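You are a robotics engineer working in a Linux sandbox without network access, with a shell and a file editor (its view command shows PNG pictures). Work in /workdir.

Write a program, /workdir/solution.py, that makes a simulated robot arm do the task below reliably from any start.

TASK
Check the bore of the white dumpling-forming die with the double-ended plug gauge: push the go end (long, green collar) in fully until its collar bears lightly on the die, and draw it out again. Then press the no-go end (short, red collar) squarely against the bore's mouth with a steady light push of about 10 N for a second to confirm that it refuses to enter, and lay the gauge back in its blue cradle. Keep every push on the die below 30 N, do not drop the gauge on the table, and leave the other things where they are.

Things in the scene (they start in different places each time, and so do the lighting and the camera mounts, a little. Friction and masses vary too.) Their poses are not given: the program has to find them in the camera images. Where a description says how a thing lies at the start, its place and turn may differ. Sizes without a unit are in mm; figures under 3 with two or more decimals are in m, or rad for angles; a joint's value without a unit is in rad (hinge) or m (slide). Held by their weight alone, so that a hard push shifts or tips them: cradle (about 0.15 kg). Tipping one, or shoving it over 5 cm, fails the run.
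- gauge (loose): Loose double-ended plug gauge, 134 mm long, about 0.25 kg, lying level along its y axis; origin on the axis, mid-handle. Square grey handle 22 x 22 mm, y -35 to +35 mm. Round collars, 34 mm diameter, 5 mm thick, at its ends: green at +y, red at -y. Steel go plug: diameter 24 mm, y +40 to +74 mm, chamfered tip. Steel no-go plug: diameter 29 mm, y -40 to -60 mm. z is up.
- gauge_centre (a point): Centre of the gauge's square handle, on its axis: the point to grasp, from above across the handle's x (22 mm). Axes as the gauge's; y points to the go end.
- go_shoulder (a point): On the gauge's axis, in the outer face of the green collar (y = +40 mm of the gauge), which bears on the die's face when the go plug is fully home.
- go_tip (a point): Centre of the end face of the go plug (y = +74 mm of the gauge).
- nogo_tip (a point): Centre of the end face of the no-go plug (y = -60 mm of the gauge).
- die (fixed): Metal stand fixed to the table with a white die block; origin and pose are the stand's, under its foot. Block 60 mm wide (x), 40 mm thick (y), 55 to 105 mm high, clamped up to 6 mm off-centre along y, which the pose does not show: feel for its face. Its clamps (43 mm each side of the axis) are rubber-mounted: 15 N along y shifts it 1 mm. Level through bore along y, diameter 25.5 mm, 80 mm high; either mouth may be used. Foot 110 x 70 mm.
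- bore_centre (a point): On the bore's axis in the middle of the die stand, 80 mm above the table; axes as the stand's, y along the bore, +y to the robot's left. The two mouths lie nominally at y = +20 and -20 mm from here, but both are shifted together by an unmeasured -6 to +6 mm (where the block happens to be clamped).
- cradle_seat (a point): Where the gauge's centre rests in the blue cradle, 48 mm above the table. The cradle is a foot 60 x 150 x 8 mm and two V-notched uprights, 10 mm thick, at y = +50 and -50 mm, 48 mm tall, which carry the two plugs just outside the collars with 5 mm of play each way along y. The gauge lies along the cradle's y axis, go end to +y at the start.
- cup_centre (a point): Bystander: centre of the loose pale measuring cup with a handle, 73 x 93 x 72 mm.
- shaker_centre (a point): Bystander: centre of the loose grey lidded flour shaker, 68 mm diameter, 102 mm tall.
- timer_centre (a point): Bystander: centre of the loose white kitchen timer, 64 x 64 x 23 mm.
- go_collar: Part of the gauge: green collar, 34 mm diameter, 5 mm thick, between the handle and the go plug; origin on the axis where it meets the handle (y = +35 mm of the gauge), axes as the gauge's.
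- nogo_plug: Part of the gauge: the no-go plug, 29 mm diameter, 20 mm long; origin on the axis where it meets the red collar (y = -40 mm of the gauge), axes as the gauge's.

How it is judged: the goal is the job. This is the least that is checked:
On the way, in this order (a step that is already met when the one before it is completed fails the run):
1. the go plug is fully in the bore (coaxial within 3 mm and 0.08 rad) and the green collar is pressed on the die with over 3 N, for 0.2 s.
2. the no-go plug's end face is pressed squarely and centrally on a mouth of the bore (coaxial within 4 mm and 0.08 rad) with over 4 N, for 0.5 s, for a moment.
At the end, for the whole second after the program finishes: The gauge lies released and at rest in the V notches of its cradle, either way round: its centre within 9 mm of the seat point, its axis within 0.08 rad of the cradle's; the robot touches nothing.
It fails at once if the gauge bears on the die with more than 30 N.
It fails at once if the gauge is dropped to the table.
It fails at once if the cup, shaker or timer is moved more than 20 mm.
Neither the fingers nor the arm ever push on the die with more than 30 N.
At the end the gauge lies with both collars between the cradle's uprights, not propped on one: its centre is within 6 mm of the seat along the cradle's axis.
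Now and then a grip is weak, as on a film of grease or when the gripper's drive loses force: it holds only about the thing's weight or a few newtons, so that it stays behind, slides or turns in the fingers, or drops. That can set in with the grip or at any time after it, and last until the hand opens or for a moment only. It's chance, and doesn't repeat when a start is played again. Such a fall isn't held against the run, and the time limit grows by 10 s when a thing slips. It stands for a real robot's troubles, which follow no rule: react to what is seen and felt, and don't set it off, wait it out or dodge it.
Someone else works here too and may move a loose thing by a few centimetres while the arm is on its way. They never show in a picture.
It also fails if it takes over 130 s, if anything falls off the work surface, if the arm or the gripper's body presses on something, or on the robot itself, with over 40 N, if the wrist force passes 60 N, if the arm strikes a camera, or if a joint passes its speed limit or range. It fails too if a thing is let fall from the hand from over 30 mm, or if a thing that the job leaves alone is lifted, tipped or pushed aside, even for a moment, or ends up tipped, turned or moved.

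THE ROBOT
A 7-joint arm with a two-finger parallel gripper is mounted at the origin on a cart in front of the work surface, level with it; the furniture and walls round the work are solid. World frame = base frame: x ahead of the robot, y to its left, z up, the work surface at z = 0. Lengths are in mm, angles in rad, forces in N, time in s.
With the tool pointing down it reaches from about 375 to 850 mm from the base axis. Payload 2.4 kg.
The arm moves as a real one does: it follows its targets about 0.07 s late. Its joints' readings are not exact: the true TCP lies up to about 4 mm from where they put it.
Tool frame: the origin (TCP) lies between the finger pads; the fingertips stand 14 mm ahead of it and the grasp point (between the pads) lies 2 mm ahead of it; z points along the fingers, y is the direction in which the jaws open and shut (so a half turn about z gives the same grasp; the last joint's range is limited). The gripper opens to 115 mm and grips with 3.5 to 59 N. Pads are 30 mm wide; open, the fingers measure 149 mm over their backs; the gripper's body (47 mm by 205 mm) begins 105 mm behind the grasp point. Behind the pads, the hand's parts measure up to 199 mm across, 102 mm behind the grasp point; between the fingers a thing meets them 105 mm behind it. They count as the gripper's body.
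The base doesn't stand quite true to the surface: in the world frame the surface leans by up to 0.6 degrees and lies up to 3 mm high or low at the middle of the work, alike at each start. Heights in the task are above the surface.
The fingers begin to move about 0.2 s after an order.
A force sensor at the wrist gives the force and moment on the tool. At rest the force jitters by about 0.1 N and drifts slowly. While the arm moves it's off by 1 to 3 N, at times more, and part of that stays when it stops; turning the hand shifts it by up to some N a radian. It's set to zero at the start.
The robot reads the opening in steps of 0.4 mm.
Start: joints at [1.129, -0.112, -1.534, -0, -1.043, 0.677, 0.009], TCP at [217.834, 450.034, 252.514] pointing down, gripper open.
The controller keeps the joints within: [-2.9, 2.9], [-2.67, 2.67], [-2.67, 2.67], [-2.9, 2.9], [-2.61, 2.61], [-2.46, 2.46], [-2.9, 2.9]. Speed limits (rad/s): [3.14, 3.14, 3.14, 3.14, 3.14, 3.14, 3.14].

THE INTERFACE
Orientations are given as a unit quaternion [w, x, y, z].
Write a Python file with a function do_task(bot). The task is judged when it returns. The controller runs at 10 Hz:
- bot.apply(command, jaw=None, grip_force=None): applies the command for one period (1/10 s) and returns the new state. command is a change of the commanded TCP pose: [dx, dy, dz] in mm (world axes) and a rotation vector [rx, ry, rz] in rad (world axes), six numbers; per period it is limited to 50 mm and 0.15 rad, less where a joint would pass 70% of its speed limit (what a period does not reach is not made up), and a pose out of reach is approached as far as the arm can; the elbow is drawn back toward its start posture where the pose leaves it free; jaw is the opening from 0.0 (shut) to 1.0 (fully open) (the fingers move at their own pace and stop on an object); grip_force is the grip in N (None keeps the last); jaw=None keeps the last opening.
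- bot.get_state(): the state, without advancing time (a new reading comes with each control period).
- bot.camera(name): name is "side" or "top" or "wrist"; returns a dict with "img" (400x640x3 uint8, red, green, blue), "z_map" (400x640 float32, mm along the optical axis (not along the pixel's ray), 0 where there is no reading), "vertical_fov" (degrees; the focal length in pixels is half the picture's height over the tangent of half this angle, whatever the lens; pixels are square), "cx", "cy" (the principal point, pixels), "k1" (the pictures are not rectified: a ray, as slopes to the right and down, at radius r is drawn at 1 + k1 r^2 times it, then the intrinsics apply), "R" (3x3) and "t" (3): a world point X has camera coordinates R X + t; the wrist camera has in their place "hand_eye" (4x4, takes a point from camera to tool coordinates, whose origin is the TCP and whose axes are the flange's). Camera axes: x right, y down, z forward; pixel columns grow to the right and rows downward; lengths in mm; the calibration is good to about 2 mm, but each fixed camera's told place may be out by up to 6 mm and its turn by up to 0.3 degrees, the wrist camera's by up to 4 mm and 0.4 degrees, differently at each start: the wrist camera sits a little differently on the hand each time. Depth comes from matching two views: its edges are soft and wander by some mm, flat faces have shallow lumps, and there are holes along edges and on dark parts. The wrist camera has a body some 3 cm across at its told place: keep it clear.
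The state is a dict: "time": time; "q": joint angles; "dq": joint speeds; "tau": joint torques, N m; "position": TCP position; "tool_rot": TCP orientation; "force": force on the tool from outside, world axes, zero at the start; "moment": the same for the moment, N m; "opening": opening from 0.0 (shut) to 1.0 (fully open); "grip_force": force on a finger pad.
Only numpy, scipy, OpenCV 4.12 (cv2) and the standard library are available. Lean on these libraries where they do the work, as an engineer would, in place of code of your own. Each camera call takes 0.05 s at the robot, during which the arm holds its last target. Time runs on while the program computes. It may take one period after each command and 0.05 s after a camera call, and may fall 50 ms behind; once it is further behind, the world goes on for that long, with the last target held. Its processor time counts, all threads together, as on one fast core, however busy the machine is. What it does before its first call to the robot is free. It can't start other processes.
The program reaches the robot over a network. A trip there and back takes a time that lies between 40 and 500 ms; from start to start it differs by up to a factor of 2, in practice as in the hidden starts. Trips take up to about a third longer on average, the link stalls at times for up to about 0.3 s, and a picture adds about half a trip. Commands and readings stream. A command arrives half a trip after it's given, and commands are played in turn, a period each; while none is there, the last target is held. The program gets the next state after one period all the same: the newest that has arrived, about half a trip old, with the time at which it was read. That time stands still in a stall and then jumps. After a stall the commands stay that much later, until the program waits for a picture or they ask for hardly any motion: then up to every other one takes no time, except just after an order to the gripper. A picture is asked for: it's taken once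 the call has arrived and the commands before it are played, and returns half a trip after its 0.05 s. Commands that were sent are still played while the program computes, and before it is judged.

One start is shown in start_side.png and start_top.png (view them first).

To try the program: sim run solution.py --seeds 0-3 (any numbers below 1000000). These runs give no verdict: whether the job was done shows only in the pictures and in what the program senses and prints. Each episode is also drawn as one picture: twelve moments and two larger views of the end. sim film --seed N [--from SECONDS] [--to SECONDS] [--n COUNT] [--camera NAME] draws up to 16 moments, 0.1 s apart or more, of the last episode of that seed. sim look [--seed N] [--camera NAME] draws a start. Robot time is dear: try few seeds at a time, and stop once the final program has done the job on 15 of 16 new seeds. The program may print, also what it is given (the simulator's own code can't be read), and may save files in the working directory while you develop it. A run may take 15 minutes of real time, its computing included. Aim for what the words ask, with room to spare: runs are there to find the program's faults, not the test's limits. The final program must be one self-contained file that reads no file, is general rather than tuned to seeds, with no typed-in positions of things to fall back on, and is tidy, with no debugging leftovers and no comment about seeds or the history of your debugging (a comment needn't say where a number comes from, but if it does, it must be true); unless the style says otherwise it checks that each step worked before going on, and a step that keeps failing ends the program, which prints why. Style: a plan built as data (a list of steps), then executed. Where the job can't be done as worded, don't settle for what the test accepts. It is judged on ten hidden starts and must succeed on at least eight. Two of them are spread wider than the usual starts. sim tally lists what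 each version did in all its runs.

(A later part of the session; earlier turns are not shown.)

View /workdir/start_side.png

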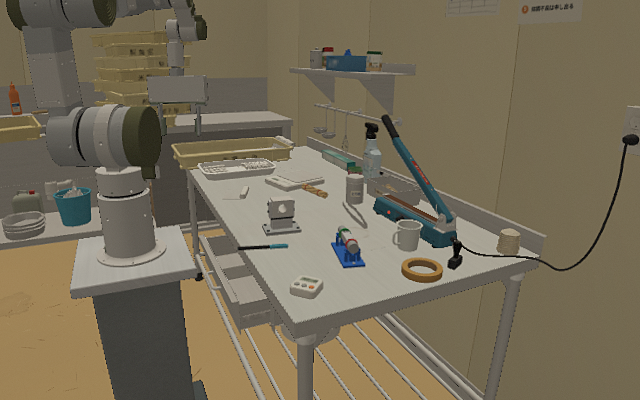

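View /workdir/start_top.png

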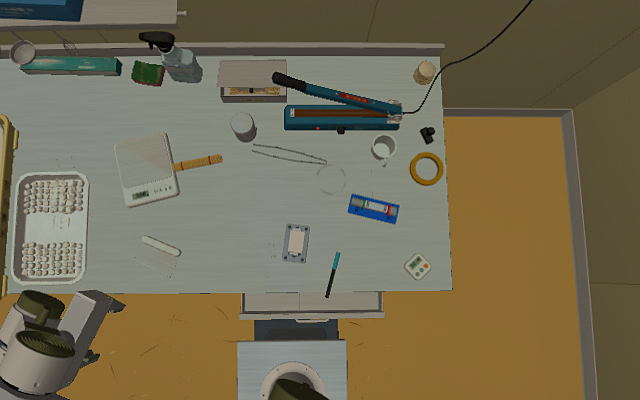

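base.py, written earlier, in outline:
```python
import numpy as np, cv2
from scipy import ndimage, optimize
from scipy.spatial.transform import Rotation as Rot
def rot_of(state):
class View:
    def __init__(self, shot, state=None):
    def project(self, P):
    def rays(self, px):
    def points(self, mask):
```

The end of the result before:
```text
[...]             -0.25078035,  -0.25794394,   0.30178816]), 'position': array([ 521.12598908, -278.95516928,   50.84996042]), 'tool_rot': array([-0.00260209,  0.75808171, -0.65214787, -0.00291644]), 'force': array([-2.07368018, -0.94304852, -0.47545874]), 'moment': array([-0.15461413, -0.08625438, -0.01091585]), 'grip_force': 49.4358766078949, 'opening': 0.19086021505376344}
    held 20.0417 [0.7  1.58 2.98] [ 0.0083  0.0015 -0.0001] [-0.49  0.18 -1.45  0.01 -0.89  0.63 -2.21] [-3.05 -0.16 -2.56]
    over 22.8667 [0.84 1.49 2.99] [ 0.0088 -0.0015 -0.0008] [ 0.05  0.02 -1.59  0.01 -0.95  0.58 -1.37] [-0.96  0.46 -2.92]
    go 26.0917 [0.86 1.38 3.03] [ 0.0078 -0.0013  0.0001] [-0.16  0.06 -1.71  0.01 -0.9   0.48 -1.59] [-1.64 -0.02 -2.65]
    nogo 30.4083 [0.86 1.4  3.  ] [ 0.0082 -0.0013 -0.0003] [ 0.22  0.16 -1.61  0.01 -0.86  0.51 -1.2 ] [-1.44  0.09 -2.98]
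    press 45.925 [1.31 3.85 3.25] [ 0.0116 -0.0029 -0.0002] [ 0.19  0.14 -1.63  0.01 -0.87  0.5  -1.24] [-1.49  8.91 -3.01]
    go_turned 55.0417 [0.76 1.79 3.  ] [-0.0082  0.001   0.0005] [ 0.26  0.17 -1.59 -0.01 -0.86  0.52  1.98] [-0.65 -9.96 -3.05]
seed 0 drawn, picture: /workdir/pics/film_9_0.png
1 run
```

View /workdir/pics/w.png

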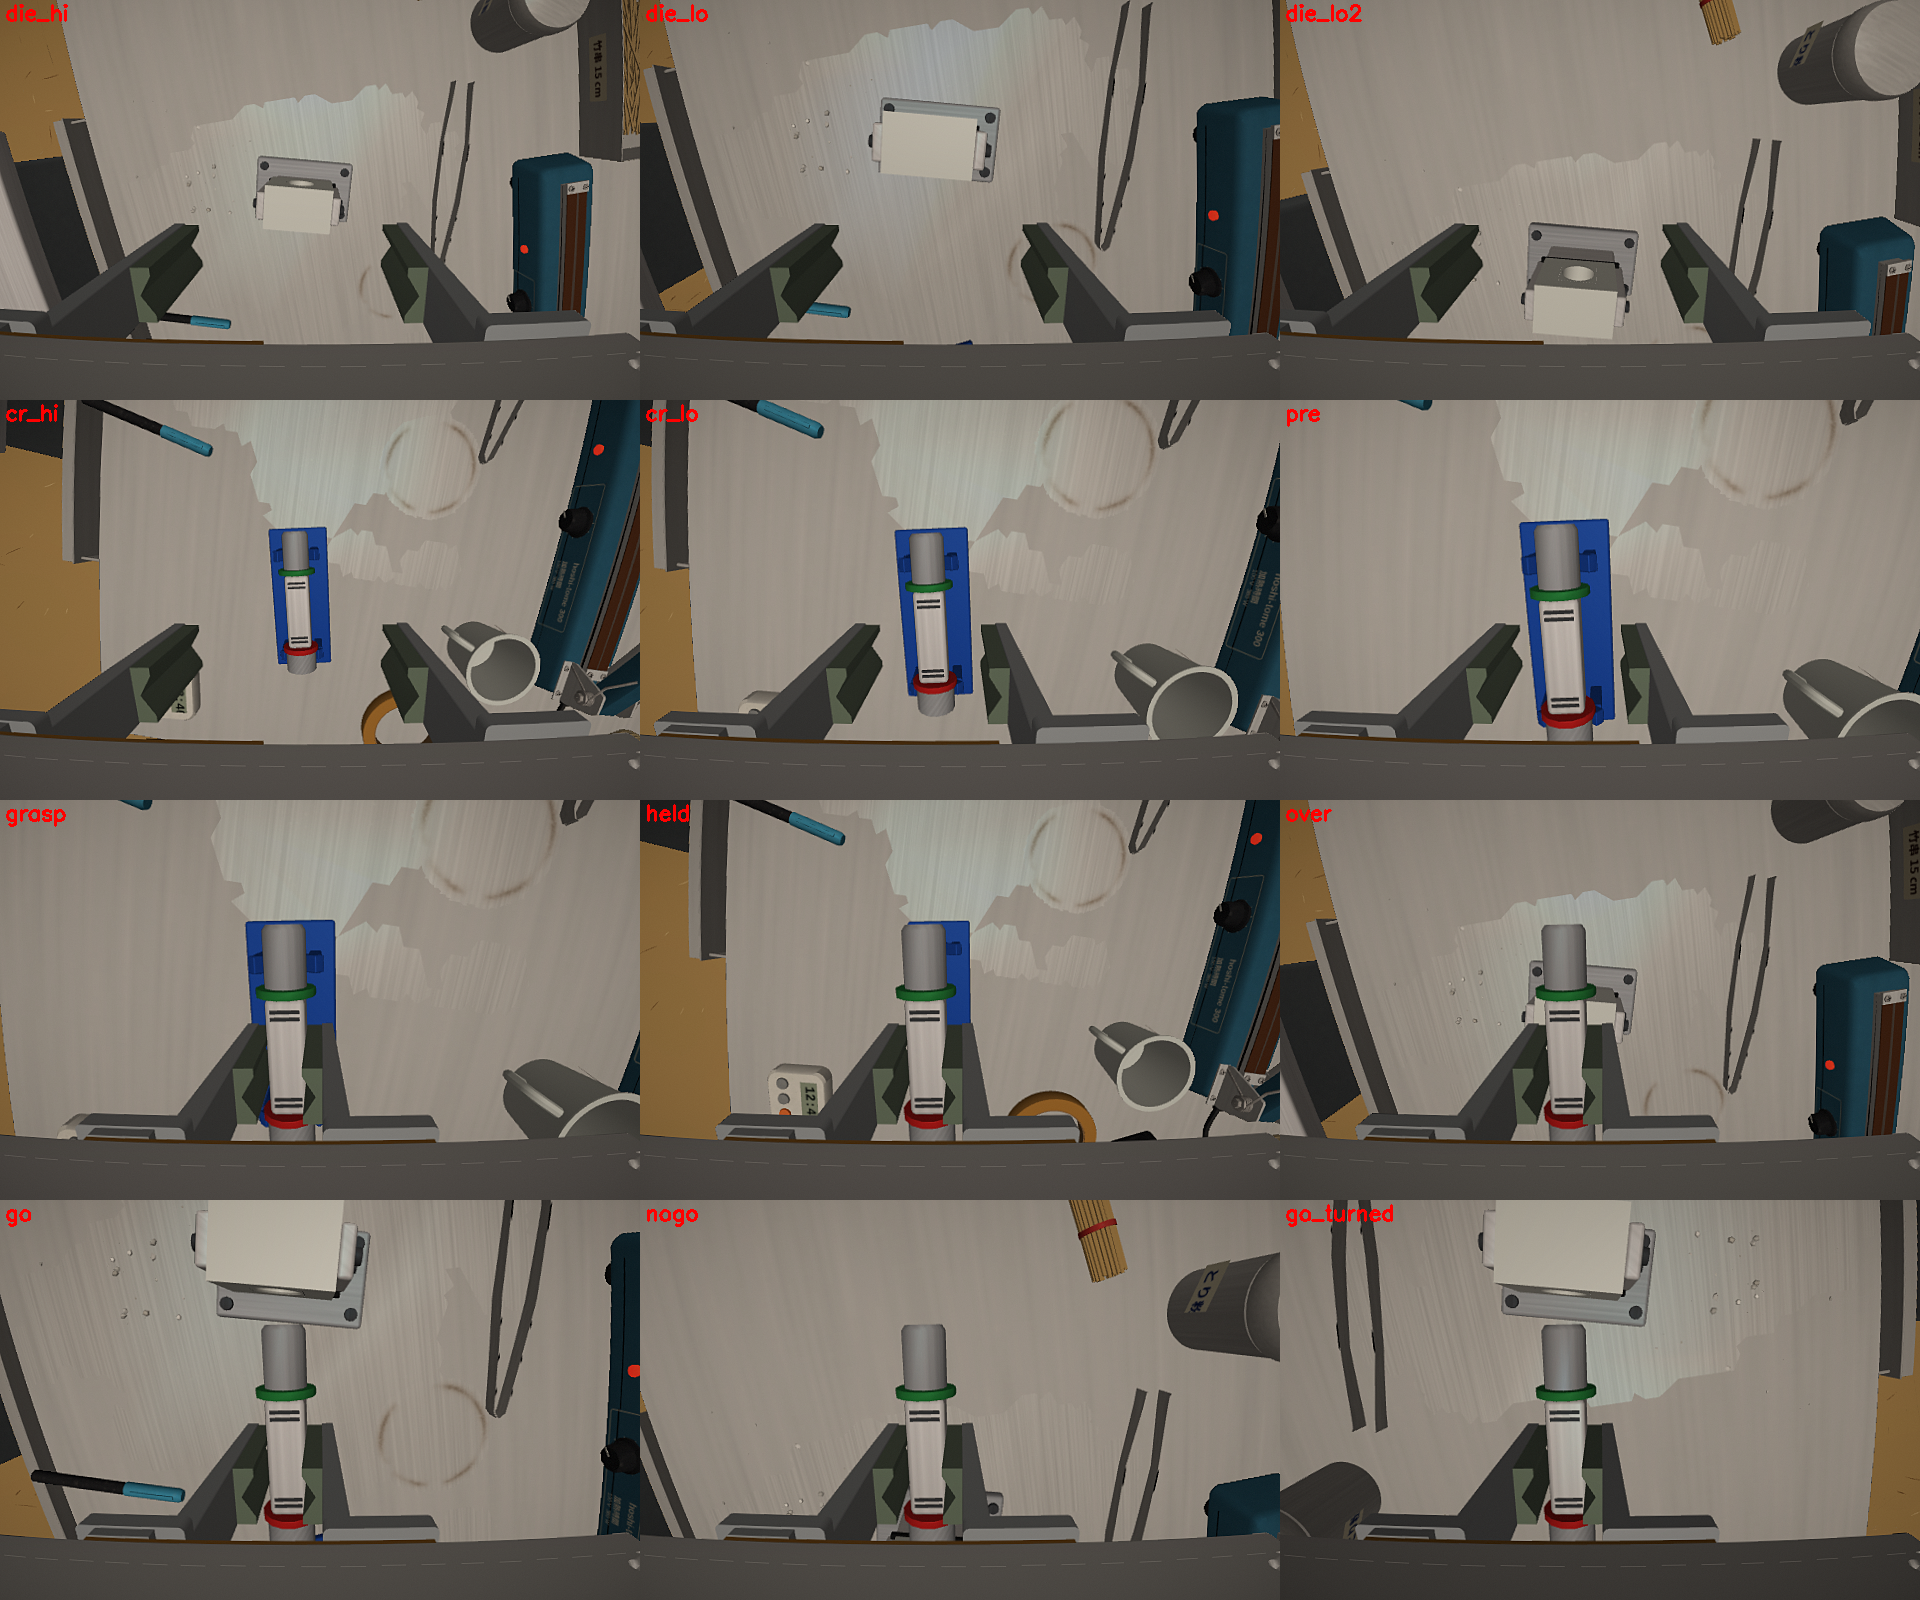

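```bash
cd /workdir; cat > v2.py <<'E'
import pickle,glob,sys
from base import *
np.set_printoptions(suppress=True,linewidth=200,precision=2)
top,shots,log=pickle.load(open('d/ex_42896.pkl','rb'))
off=np.array([.757,1.497,3.018])
for i,(p,R,s) in enumerate(log):
    t=s['time']
    if i<3 or 5<t<6.1 or 15<t<19.5 or 39.5<t<46.5: print(round(t,2),p,s['position']-p-off,s['force'],s['moment'],round(s['opening']*115,1),round(s['grip_force'],1))
S={n:c for n,c,s in shots}
r=lambda x:cv2.resize(x,None,fx=4,fy=4,interpolation=cv2.INTER_NEAREST)
c=S['go']
a=cv2.applyColorMap(np.clip((c['z_map']-130)*3,0,255).astype(np.uint8),cv2.COLORMAP_JET)
cv2.imwrite('pics/z.png',np.hstack([r(c['img'][:350,170:400,::-1]),r(a[:350,170:400])]))
E
python3 v2.py
```

View /workdir/pics/z.png

View /workdir/pics/film_9_0.png

```text
0.47 [218.19 447.06 249.32] [-1.85  0.01 -2.79] [-0.16 -0.09  0.06] [ 0.   -0.01 -0.  ] 115.1 0.0
0.57 [221.43 442.76 248.82] [-5.08  4.31 -2.28] [-0.09 -0.43 -0.2 ] [-0.01 -0.01 -0.01] 115.1 0.0
0.67 [226.64 435.85 248.02] [-10.29  11.22  -1.48] [-0.17  0.01 -0.01] [-0.   -0.01 -0.  ] 115.1 0.0
5.08 [528.02 -35.41 135.  ] [ 2.81 19.03 21.78] [-1.59 -0.28 -1.34] [-0.02  0.07 -0.  ] 115.1 0.0
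5.18 [528.02 -35.41 135.  ] [0.4  8.12 9.24] [-1.88 -2.07 -1.33] [-0.1   0.08 -0.01] 115.1 0.0
5.28 [528.02 -35.41 135.  ] [-0.93  1.14  1.24] [-1.26 -1.34 -1.25] [-0.12  0.07 -0.  ] 115.1 0.0
5.38 [528.02 -35.41 135.  ] [-0.63 -0.59 -0.64] [-1.52 -0.   -0.26] [-0.06  0.06 -0.01] 115.1 0.0
6.0 [528.02 -35.41 135.  ] [-0.05 -0.45 -0.31] [-1.07  0.2   0.25] [-0.03  0.05  0.  ] 115.1 0.0
15.09 [ 520.42 -280.35   47.99] [-0.03 -0.09 -0.12] [-3.31 -0.13  0.22] [-0.04  0.11 -0.01] 63.4 0.0
15.19 [ 520.42 -280.35   47.99] [ 0.05 -0.13 -0.05] [-2.97 -0.06  0.22] [-0.04  0.11 -0.01] 63.4 0.0
15.29 [ 520.42 -280.35   47.99] [-0.02 -0.09 -0.11] [-3.27 -0.01  0.06] [-0.04  0.11 -0.01] 63.4 0.0
15.39 [ 520.42 -280.35   47.99] [ 0.22 -0.22 -0.06] [-3.08 -0.55  0.11] [-0.04  0.09 -0.  ] 63.4 0.0
15.49 [ 520.42 -280.35   47.99] [ 0.16 -0.19 -0.1 ] [-3.22 -0.41 -0.08] [-0.04  0.11  0.  ] 63.4 0.0
15.59 [ 520.42 -280.35   47.99] [ 0.2  -0.21 -0.06] [-3.37 -0.5   0.27] [-0.04  0.1  -0.01] 63.4 0.0
15.69 [ 520.42 -280.35   47.99] [ 0.15 -0.19 -0.1 ] [-3.26 -0.46 -0.17] [-0.04  0.11 -0.01] 56.6 0.0
15.79 [ 520.42 -280.35   47.99] [ 0.19 -0.21 -0.06] [-2.8  -0.24 -0.09] [-0.03  0.1  -0.01] 45.0 0.0
15.89 [ 520.42 -280.35   47.99] [ 0.16 -0.19 -0.1 ] [-2.98 -0.4   0.03] [-0.03  0.11  0.  ] 32.6 0.0
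15.99 [ 520.42 -280.35   47.99] [-0.37 -0.05 -0.2 ] [-4.25  0.44  1.17] [ 0.09  0.3  -0.28] 21.9 49.4
16.09 [ 520.42 -280.35   47.99] [ 0.1  -0.2  -0.16] [-3.19 -0.11  0.01] [0.04 0.15 0.01] 21.9 49.4
16.19 [ 520.42 -280.35   47.99] [ 0.1  -0.2  -0.17] [-3.1  -0.35 -0.22] [-0.07  0.2  -0.01] 21.9 49.4
16.29 [ 520.42 -280.35   47.99] [ 0.1  -0.19 -0.16] [-3.3  -0.71 -0.48] [-0.12  0.15 -0.01] 21.9 49.4
16.39 [ 520.42 -280.35   47.99] [ 0.1  -0.2  -0.16] [-3.19 -0.67 -0.16] [-0.1   0.12 -0.01] 21.9 49.4
16.49 [ 520.42 -280.35   47.99] [ 0.09 -0.2  -0.16] [-2.88 -0.74 -0.29] [-0.09  0.06 -0.  ] 21.9 49.4
16.59 [ 520.42 -280.35   47.99] [ 0.09 -0.2  -0.16] [-2.78 -0.78 -0.45] [-0.09  0.03 -0.  ] 21.9 49.4
16.69 [ 520.42 -280.35   47.99] [ 0.09 -0.2  -0.16] [-2.71 -0.45 -0.56] [-0.11 -0.01 -0.  ] 21.9 49.4
17.32 [ 520.42 -280.35   47.99] [-0.05 -0.1  -0.16] [-2.07 -0.94 -0.48] [-0.15 -0.09 -0.01] 21.9 49.4
17.42 [ 520.42 -280.35   48.99] [-0.06 -0.1  -1.16] [-2.28 -0.9  -0.67] [-0.15 -0.09 -0.01] 21.9 49.4
17.52 [ 520.42 -280.35   51.82] [-0.05 -0.1  -3.99] [-2.32 -0.79 -0.3 ] [-0.16 -0.09  0.01] 21.9 49.4
17.62 [ 520.42 -280.35   56.23] [-0.06 -0.1  -8.4 ] [-2.16 -0.93 -0.58] [-0.16 -0.11 -0.  ] 21.9 49.4
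17.72 [ 520.42 -280.35   61.99] [ -0.13  -0.06 -14.17] [-2.59 -0.31 -0.58] [-0.17 -0.12 -0.  ] 21.9 49.4
17.82 [ 520.42 -280.35   68.85] [ -0.66   0.26 -20.97] [-2.4  -0.79 -1.86] [-0.13 -0.06 -0.02] 21.9 49.4
17.92 [ 520.42 -280.35   76.57] [ -2.56   1.36 -27.79] [-2.61  0.43 -3.38] [-0.05  0.04 -0.  ] 21.9 49.4
18.02 [ 520.42 -280.35   84.89] [ -3.2    1.59 -31.4 ] [-4.48  0.24 -4.18] [-0.05  0.16 -0.  ] 21.9 49.4
18.12 [ 520.42 -280.35   93.58] [ -0.89   0.43 -31.52] [-2.61 -0.07 -3.29] [-0.08  0.05 -0.01] 21.9 49.4
18.22 [ 520.42 -280.35  102.4 ] [ -0.21   0.06 -31.71] [-3.59 -1.42 -3.04] [-0.07  0.09 -0.01] 21.9 49.4
18.32 [ 520.42 -280.35  111.09] [ -0.34   0.13 -32.13] [-3.09 -0.2  -2.88] [-0.08  0.11  0.  ] 21.9 49.4
18.42 [ 520.42 -280.35  119.41] [ -0.14   0.08 -31.74] [-3.75  0.04 -2.48] [-0.07  0.1  -0.01] 21.9 49.4
18.52 [ 520.42 -280.35  127.13] [ -0.04  -0.02 -30.52] [-3.66 -0.41 -3.19] [-0.07  0.1  -0.01] 21.9 49.4
18.62 [ 520.42 -280.35  133.99] [  0.01   0.02 -28.54] [-3.5   0.63 -2.82] [-0.07  0.1   0.  ] 21.9 49.4
18.72 [ 520.42 -280.35  139.75] [  0.02  -0.02 -25.7 ] [-2.95 -0.13 -2.83] [-0.06  0.12 -0.02] 21.9 49.4
18.82 [ 520.42 -280.35  144.16] [  0.06  -0.   -21.97] [-3.3   1.24 -2.71] [-0.06  0.1  -0.01] 21.9 49.4
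18.92 [ 520.42 -280.35  146.99] [  0.07  -0.02 -17.36] [-2.62  0.03 -2.83] [-0.07  0.1  -0.  ] 21.9 49.4
19.02 [ 520.42 -280.35  147.99] [  0.09  -0.02 -11.86] [-3.07 -0.91 -3.21] [-0.06  0.11  0.  ] 21.9 49.4
19.12 [ 520.42 -280.35  147.99] [ 0.11 -0.02 -6.54] [-3.5  -0.32 -2.12] [-0.06  0.11 -0.01] 21.9 49.4
19.22 [ 520.42 -280.35  147.99] [ 0.11 -0.04 -2.65] [-3.41  0.07 -2.14] [-0.06  0.1  -0.  ] 21.9 49.4
19.32 [ 520.42 -280.35  147.99] [ 0.14 -0.03 -0.43] [-3.3  -0.44 -2.95] [-0.07  0.11 -0.  ] 21.9 49.4
19.42 [ 520.42 -280.35  147.99] [0.02 0.02 0.01] [-3.2  -0.47 -2.8 ] [-0.06  0.11 -0.02] 21.9 49.4
39.51 [548.95 104.83  80.  ] [0.03 0.67 0.  ] [-1.63  0.42 -3.03] [-0.03  0.06 -0.01] 21.9 49.4
39.61 [548.92 104.64  80.  ] [0.25 0.71 0.  ] [-1.21  0.71 -2.76] [-0.02  0.05  0.  ] 21.9 49.4
39.71 [548.89 104.44  80.  ] [0.24 0.7  0.02] [-1.52  0.34 -2.84] [-0.04  0.05  0.  ] 21.9 49.4
39.81 [548.86 104.24  80.  ] [0.23 0.7  0.01] [-1.69  0.16 -2.84] [-0.04  0.06  0.  ] 21.9 49.4
39.91 [548.83 104.04  80.  ] [ 0.04  0.66 -0.  ] [-1.63  0.18 -2.43] [-0.04  0.08 -0.01] 21.9 49.4
40.01 [548.8  103.85  80.  ] [ 0.04  0.67 -0.02] [-1.67  0.35 -2.82] [-0.03  0.06 -0.01] 21.9 49.4
40.11 [548.77 103.65  80.  ] [0.06 0.67 0.  ] [-1.61  0.49 -2.79] [-0.03  0.05 -0.  ] 21.9 49.4
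40.21 [548.74 103.45  80.  ] [0.08 0.78 0.01] [-1.54  0.74 -2.9 ] [ 0.05  0.07 -0.01] 21.9 49.4
40.31 [548.71 103.25  80.  ] [0.11 0.91 0.03] [-1.52  1.1  -3.08] [ 0.14  0.06 -0.02] 21.9 49.4
40.41 [548.69 103.05  80.  ] [0.29 1.03 0.04] [-1.75  1.64 -2.92] [ 0.22  0.05 -0.03] 21.9 49.4
40.51 [548.66 102.86  80.  ] [0.31 1.17 0.05] [-1.61  1.93 -2.78] [ 0.33  0.05 -0.04] 21.9 49.4
40.61 [548.63 102.66  80.  ] [0.34 1.31 0.06] [-1.49  2.55 -3.05] [ 0.47  0.06 -0.05] 21.9 49.4
40.71 [548.6  102.46  80.  ] [0.35 1.44 0.09] [-1.46  3.2  -2.86] [ 0.62  0.01 -0.06] 21.9 49.4
40.81 [548.6  102.46  80.  ] [0.35 1.38 0.1 ] [-1.1   3.9  -2.94] [ 0.77 -0.   -0.07] 21.9 49.4
40.91 [548.6  102.46  80.  ] [0.34 1.31 0.11] [-1.27  4.62 -2.99] [ 0.91 -0.02 -0.08] 21.9 49.4
41.01 [548.6  102.46  80.  ] [0.34 1.24 0.12] [-1.4   5.42 -2.73] [ 1.06 -0.04 -0.08] 21.9 49.4
41.11 [548.6  102.46  80.  ] [0.33 1.18 0.13] [-1.04  5.78 -2.76] [ 1.18 -0.05 -0.1 ] 21.9 49.4
41.21 [548.6  102.46  80.  ] [0.33 1.18 0.13] [-1.21  5.72 -2.86] [ 1.19 -0.05 -0.09] 21.9 49.4
41.31 [548.6  102.46  80.  ] [0.33 1.18 0.13] [-1.03  5.98 -2.88] [ 1.19 -0.06 -0.09] 21.9 49.4
41.41 [548.6  102.46  80.  ] [0.33 1.18 0.13] [-1.17  6.   -2.6 ] [ 1.19 -0.05 -0.09] 21.9 49.4
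41.51 [548.6  102.46  80.  ] [0.33 1.18 0.13] [-1.11  6.02 -2.89] [ 1.19 -0.05 -0.08] 21.9 49.4
41.61 [548.6  102.46  80.  ] [0.34 1.18 0.13] [-1.06  5.98 -2.7 ] [ 1.19 -0.05 -0.1 ] 21.9 49.4
41.71 [548.6  102.46  80.  ] [0.33 1.18 0.13] [-1.2   5.62 -2.93] [ 1.19 -0.05 -0.1 ] 21.9 49.4
41.81 [548.6  102.46  80.  ] [0.34 1.18 0.13] [-1.22  6.03 -3.03] [ 1.19 -0.05 -0.09] 21.9 49.4
41.91 [548.6  102.46  80.  ] [0.34 1.18 0.13] [-1.08  5.96 -2.88] [ 1.18 -0.04 -0.09] 21.9 49.4
42.01 [548.52 101.97  80.  ] [0.41 1.67 0.13] [-1.15  5.86 -2.72] [ 1.18 -0.06 -0.09] 21.9 49.4
42.11 [548.52 101.97  80.  ] [0.41 1.67 0.13] [-1.2   5.8  -2.76] [ 1.19 -0.05 -0.09] 21.9 49.4
42.21 [548.52 101.97  80.  ] [0.41 1.67 0.13] [-0.91  6.22 -2.96] [ 1.18 -0.05 -0.08] 21.9 49.4
42.31 [548.52 101.97  80.  ] [0.4  1.67 0.13] [-1.01  6.18 -2.89] [ 1.24 -0.04 -0.09] 21.9 49.4
42.41 [548.52 101.97  80.  ] [0.41 1.55 0.16] [-1.02  6.98 -2.92] [ 1.46 -0.05 -0.12] 21.9 49.4
42.51 [548.52 101.97  80.  ] [0.41 1.55 0.17] [-0.96  6.82 -2.94] [ 1.47 -0.07 -0.11] 21.9 49.4
42.61 [548.52 101.97  80.  ] [0.4  1.56 0.18] [-1.3   6.92 -2.75] [ 1.46 -0.06 -0.11] 21.9 49.4
42.71 [548.52 101.97  80.  ] [0.4  1.56 0.17] [-1.07  6.72 -2.68] [ 1.45 -0.07 -0.12] 21.9 49.4
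42.81 [548.52 101.97  80.  ] [0.4  1.56 0.17] [-0.93  7.05 -2.99] [ 1.45 -0.06 -0.12] 21.9 49.4
42.91 [548.52 101.97  80.  ] [0.4  1.56 0.17] [-1.03  7.12 -3.09] [ 1.46 -0.07 -0.12] 21.9 49.4
43.01 [548.45 101.47  80.  ] [0.48 2.05 0.17] [-1.4   7.01 -2.85] [ 1.46 -0.06 -0.12] 21.9 49.4
43.11 [548.45 101.47  80.  ] [0.48 2.06 0.17] [-1.23  7.27 -3.  ] [ 1.45 -0.06 -0.12] 21.9 49.4
43.21 [548.45 101.47  80.  ] [0.48 2.06 0.17] [-1.07  6.81 -3.04] [ 1.46 -0.06 -0.11] 21.9 49.4
43.31 [548.45 101.47  80.  ] [0.46 2.06 0.17] [-1.    6.79 -2.79] [ 1.49 -0.04 -0.12] 21.9 49.4
43.41 [548.45 101.47  80.  ] [0.51 1.94 0.18] [-1.53  8.3  -3.17] [ 1.69  0.02 -0.15] 21.9 49.4
43.51 [548.45 101.47  80.  ] [0.5  1.95 0.19] [-1.49  8.11 -2.94] [ 1.7   0.01 -0.16] 21.9 49.4
43.61 [548.45 101.47  80.  ] [0.49 1.96 0.19] [-1.57  7.76 -2.74] [ 1.7  -0.   -0.15] 21.9 49.4
43.71 [548.45 101.47  80.  ] [0.49 1.96 0.19] [-1.23  8.   -3.03] [ 1.68  0.   -0.15] 21.9 49.4
43.81 [548.45 101.47  80.  ] [0.49 1.96 0.19] [-1.52  7.72 -2.8 ] [ 1.69 -0.   -0.16] 21.9 49.4
43.91 [548.45 101.47  80.  ] [0.49 1.95 0.19] [-1.29  7.99 -2.88] [ 1.69  0.   -0.15] 21.9 49.4
44.01 [548.38 100.98  80.  ] [0.57 2.45 0.19] [-1.33  7.93 -2.89] [ 1.68  0.   -0.15] 21.9 49.4
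44.11 [548.38 100.98  80.  ] [0.57 2.45 0.19] [-1.37  7.86 -3.  ] [ 1.67 -0.01 -0.15] 21.9 49.4
44.21 [548.38 100.98  80.  ] [0.57 2.45 0.19] [-1.67  8.03 -3.04] [ 1.69  0.   -0.14] 21.9 49.4
44.31 [548.38 100.98  80.  ] [0.55 2.45 0.19] [-1.35  8.41 -2.8 ] [ 1.71  0.02 -0.15] 21.9 49.4
44.41 [548.38 100.98  80.  ] [0.57 2.34 0.23] [-1.65  8.92 -3.16] [ 1.94 -0.01 -0.18] 21.9 49.4
44.51 [548.38 100.98  80.  ] [0.56 2.35 0.23] [-1.3   9.1  -3.28] [ 1.94 -0.02 -0.17] 21.9 49.4
44.61 [548.38 100.98  80.  ] [0.56 2.35 0.23] [-1.39  8.94 -2.97] [ 1.94 -0.01 -0.17] 21.9 49.4
44.71 [548.38 100.98  80.  ] [0.56 2.35 0.23] [-1.54  8.89 -3.08] [ 1.93 -0.02 -0.17] 21.9 49.4
44.81 [548.38 100.98  80.  ] [0.56 2.35 0.23] [-1.49  9.   -3.01] [ 1.93 -0.02 -0.17] 21.9 49.4
44.91 [548.38 100.98  80.  ] [0.56 2.35 0.23] [-1.28  9.01 -2.97] [ 1.93 -0.01 -0.17] 21.9 49.4
45.01 [548.38 100.98  80.  ] [0.56 2.35 0.23] [-1.49  8.87 -3.06] [ 1.94 -0.02 -0.18] 21.9 49.4
45.11 [548.38 100.98  80.  ] [0.56 2.35 0.23] [-1.48  9.12 -3.12] [ 1.93 -0.01 -0.17] 21.9 49.4
45.21 [548.38 100.98  80.  ] [0.56 2.35 0.23] [-1.32  8.88 -3.03] [ 1.92 -0.01 -0.16] 21.9 49.4
45.31 [548.38 100.98  80.  ] [0.56 2.35 0.23] [-1.65  9.1  -3.14] [ 1.94 -0.01 -0.18] 21.9 49.4
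45.92 [548.38 100.98  80.  ] [0.56 2.35 0.23] [-1.49  8.91 -3.01] [ 1.93 -0.01 -0.17] 21.9 49.4
46.02 [548.49 101.73  80.  ] [0.45 1.6  0.23] [-1.65  8.92 -3.19] [ 1.94 -0.01 -0.17] 21.9 49.4
46.12 [548.79 103.74  80.  ] [ 0.15 -0.41  0.23] [-1.56  8.83 -2.99] [ 1.94 -0.   -0.16] 21.9 49.4
46.23 [549.22 106.64  80.  ] [-0.29 -3.32  0.23] [-1.55  8.95 -3.1 ] [ 1.94 -0.01 -0.17] 21.9 49.4
46.33 [549.74 110.09  80.  ] [-0.8  -6.77  0.23] [-1.38  8.87 -3.1 ] [ 1.93 -0.01 -0.17] 21.9 49.4
46.42 [550.28 113.72  80.  ] [ -1.32 -10.4    0.23] [-1.16  9.32 -3.55] [ 1.91 -0.04 -0.17] 21.9 49.4
```

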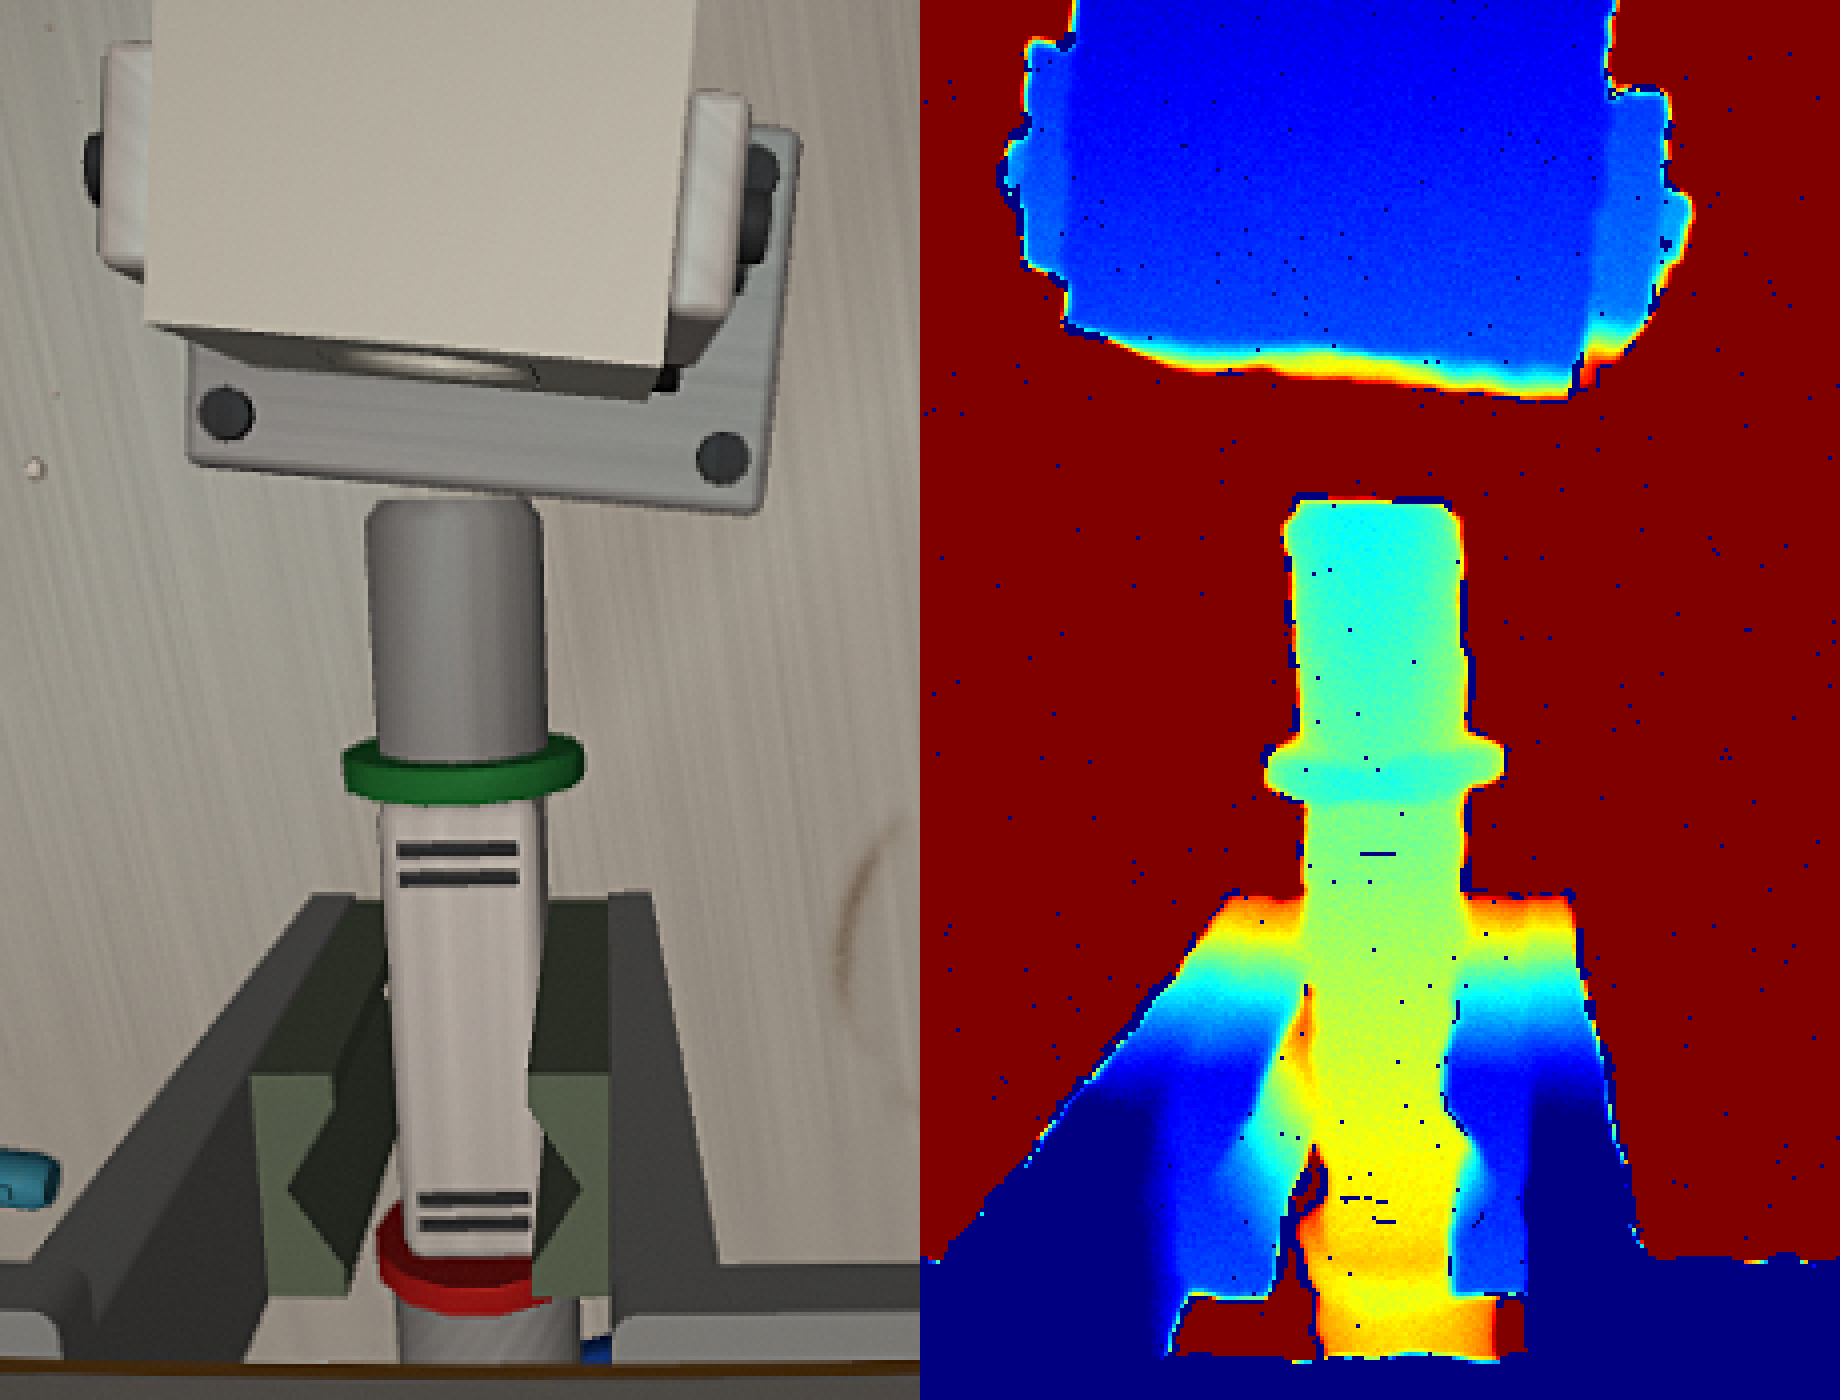

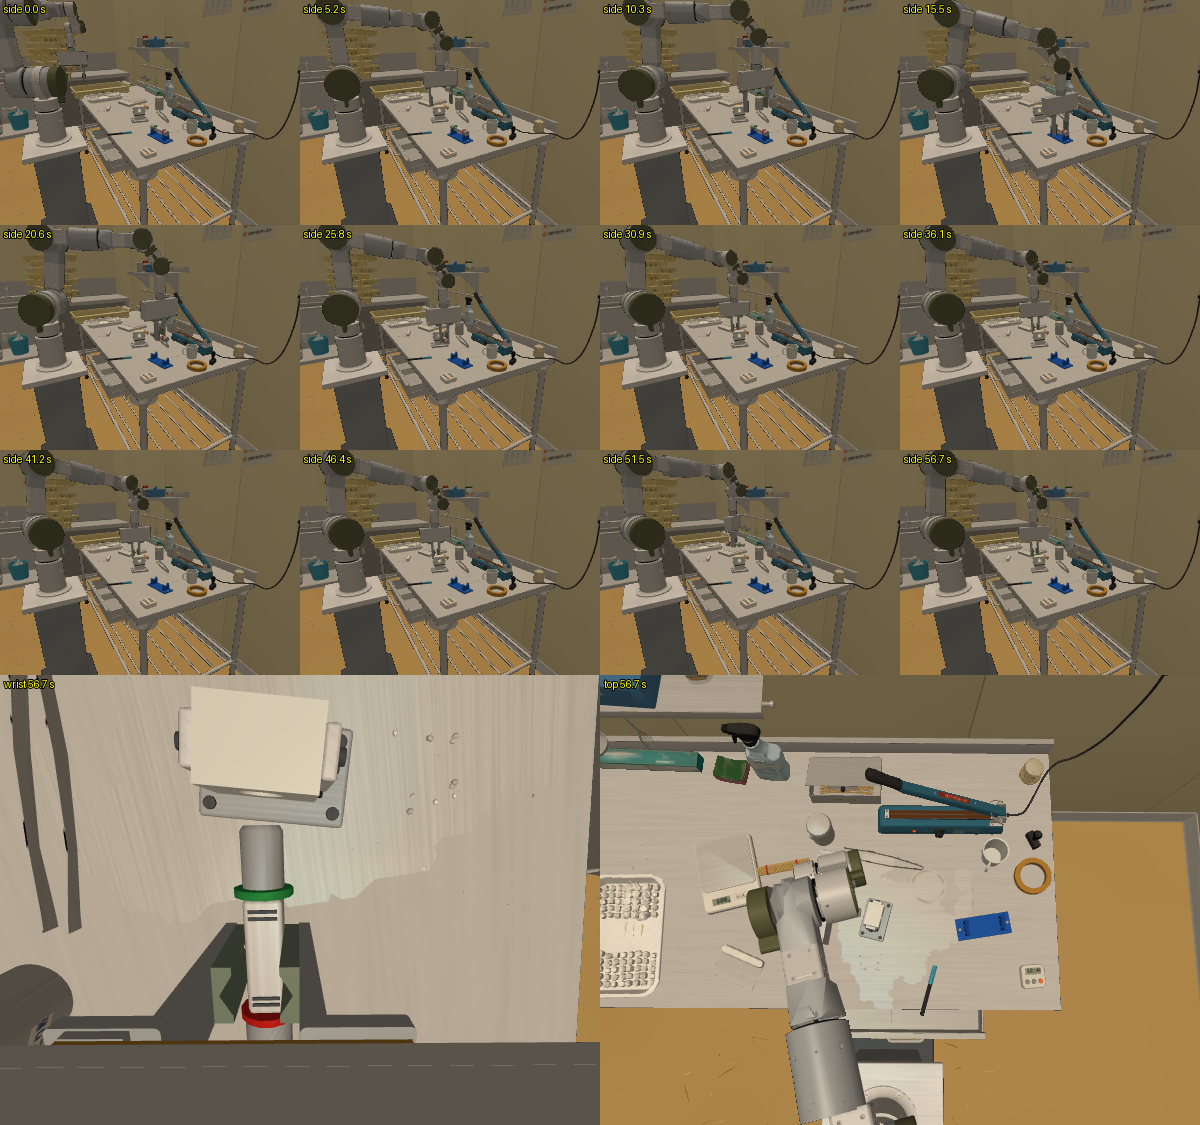

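```bash
cd /workdir; cat > v3.py <<'E'
import pickle
from base import *
np.set_printoptions(suppress=True,linewidth=200,precision=4)
top,shots,log=pickle.load(open('d/ex_42896.pkl','rb'))
for n,c,s in shots:
    v=View(c,s); P=v.cloud(); Q=P[abs(P[...,2])<10]
    for t in (3,2,1.5,1.5):
        A=np.c_[Q[:,0]-550,Q[:,1],np.ones(len(Q))]; k=np.linalg.lstsq(A,Q[:,2],rcond=None)[0]; e=A@k-Q[:,2]; Q=Q[abs(e)<t]
    D=P[(abs(P[...,2]-107)<8)&(np.hypot(P[...,0]-537,P[...,1]-24)<17)]
    print(n,k,e.std().round(2),c['z_map'][c['z_map']>0].min(), len(D) and (np.median(D[:,2]).round(2), np.linalg.lstsq(np.c_[D[:,:2],np.ones(len(D))],D[:,2],rcond=None)[0][:2]))
ims=[]
for i in (0,4):
    n,c,s=shots[i]; v=View(c,s); T=(v.points(v.depth<215)-v.tool_p)@v.tool_R
    T=T[T[:,2]>-60]
    im=np.zeros((900,1400,3),'u1')
    for p in T:
        cv2.circle(im,(int(700+p[1]*8),int(200+p[0]*8)),0,(255,int(255+(p[2]-14)*3),0)); cv2.circle(im,(int(700+p[1]*8),int(750+p[2]*6)),0,(0,255,int(128+p[0]*8)))
    ims.append(im)
cv2.imwrite('pics/z.png',np.vstack(ims))
n,c,s=shots[5]; hsv=cv2.cvtColor(c['img'],cv2.COLOR_RGB2HSV)
print(hsv[193,246:256].T,hsv[184:204,280].T,hsv[308:332,288].T,hsv[160,238:262].T,sep='\n')
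E
python3 v3.py
```

View /workdir/pics/z.png

```text
die_hi [-0.0086 -0.0092  3.3357] 0.7 56.772297 (np.float64(108.35), array([-0.0148, -0.0242]))
die_lo [-0.0091 -0.009   3.0601] 0.67 57.16711 (np.float64(108.03), array([-0.0084, -0.0033]))
die_lo2 [-0.0086 -0.0094  3.4485] 0.67 57.138397 (np.float64(108.35), array([-0.0131, -0.0131]))
cr_hi [-0.0075 -0.0108  2.2762] 0.68 56.87565 0
cr_lo [-0.0086 -0.0096  2.0981] 0.66 57.231796 0
pre [-0.0077 -0.0098  2.3202] 0.64 56.886227 0
grasp [-0.0077 -0.0098  2.4454] 0.64 57.357624 0
held [-0.0072 -0.0104  2.5793] 0.68 57.27979 0
over [-0.0083 -0.0094  3.232 ] 0.68 56.74398 (np.float64(108.54), array([-0.4666, -0.1731]))
go [-0.0087 -0.0087  3.0679] 0.66 57.394615 (np.float64(108.01), array([-0.0089, -0.0072]))
nogo [-0.0091 -0.0088  2.9776] 0.64 57.17896 0
press [-0.0088 -0.0091  3.1518] 0.65 57.123184 0
go_turned [ 0.0017 -0.0074  2.7568] 0.65 56.57452 (np.float64(107.62), array([ 0.0038, -0.0071]))
[[110 110 111 108  72  62  65  66  66  65]
 [240 212 209 207 180 185 178 174 185 179]
 [116 135 140 116  65  69  73  79  80  84]]
[[ 11  13   9   8  11   3  55  67  65  65  65  66  65  65  66  66  67  15  11  16]
 [ 15  13  13  15  15  15  40 248 176 168 167 172 171 169 172 189 235  32  28  27]
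 [136 135 135 137 138 150  76  38  94 114 113 110 109 107 105 100  88 159 179 179]]
[[ 16  15  16  17  20   4   0   0   0   0   0   0   0   1   1   0   1   0   0   0   1  80  20  13]
 [ 26  27  29  27  20  82 210 242 230 224 223 223 226 213 215 225 222 222 227 228 147  17  12  14]
 [166 172 169 168 153 112  79  77  80  81  80  79  70 140 172 154 155 154 154 153 137 135 127 128]]
[[ 17  18  20 119 110 110 110 110 110 110 110 110 111 111 111 111 111 111 156  14  13  13  13   9]
 [ 33  34  46  56 247 227 215 215 209 210 214 216 214 212 214 217 217 234  17  29  18  17  17  16]
 [160 164 160 105  99  99 102 101 117 129 111 104 106 107 106 106 107 111  76  96  98 104 107 110]]
```

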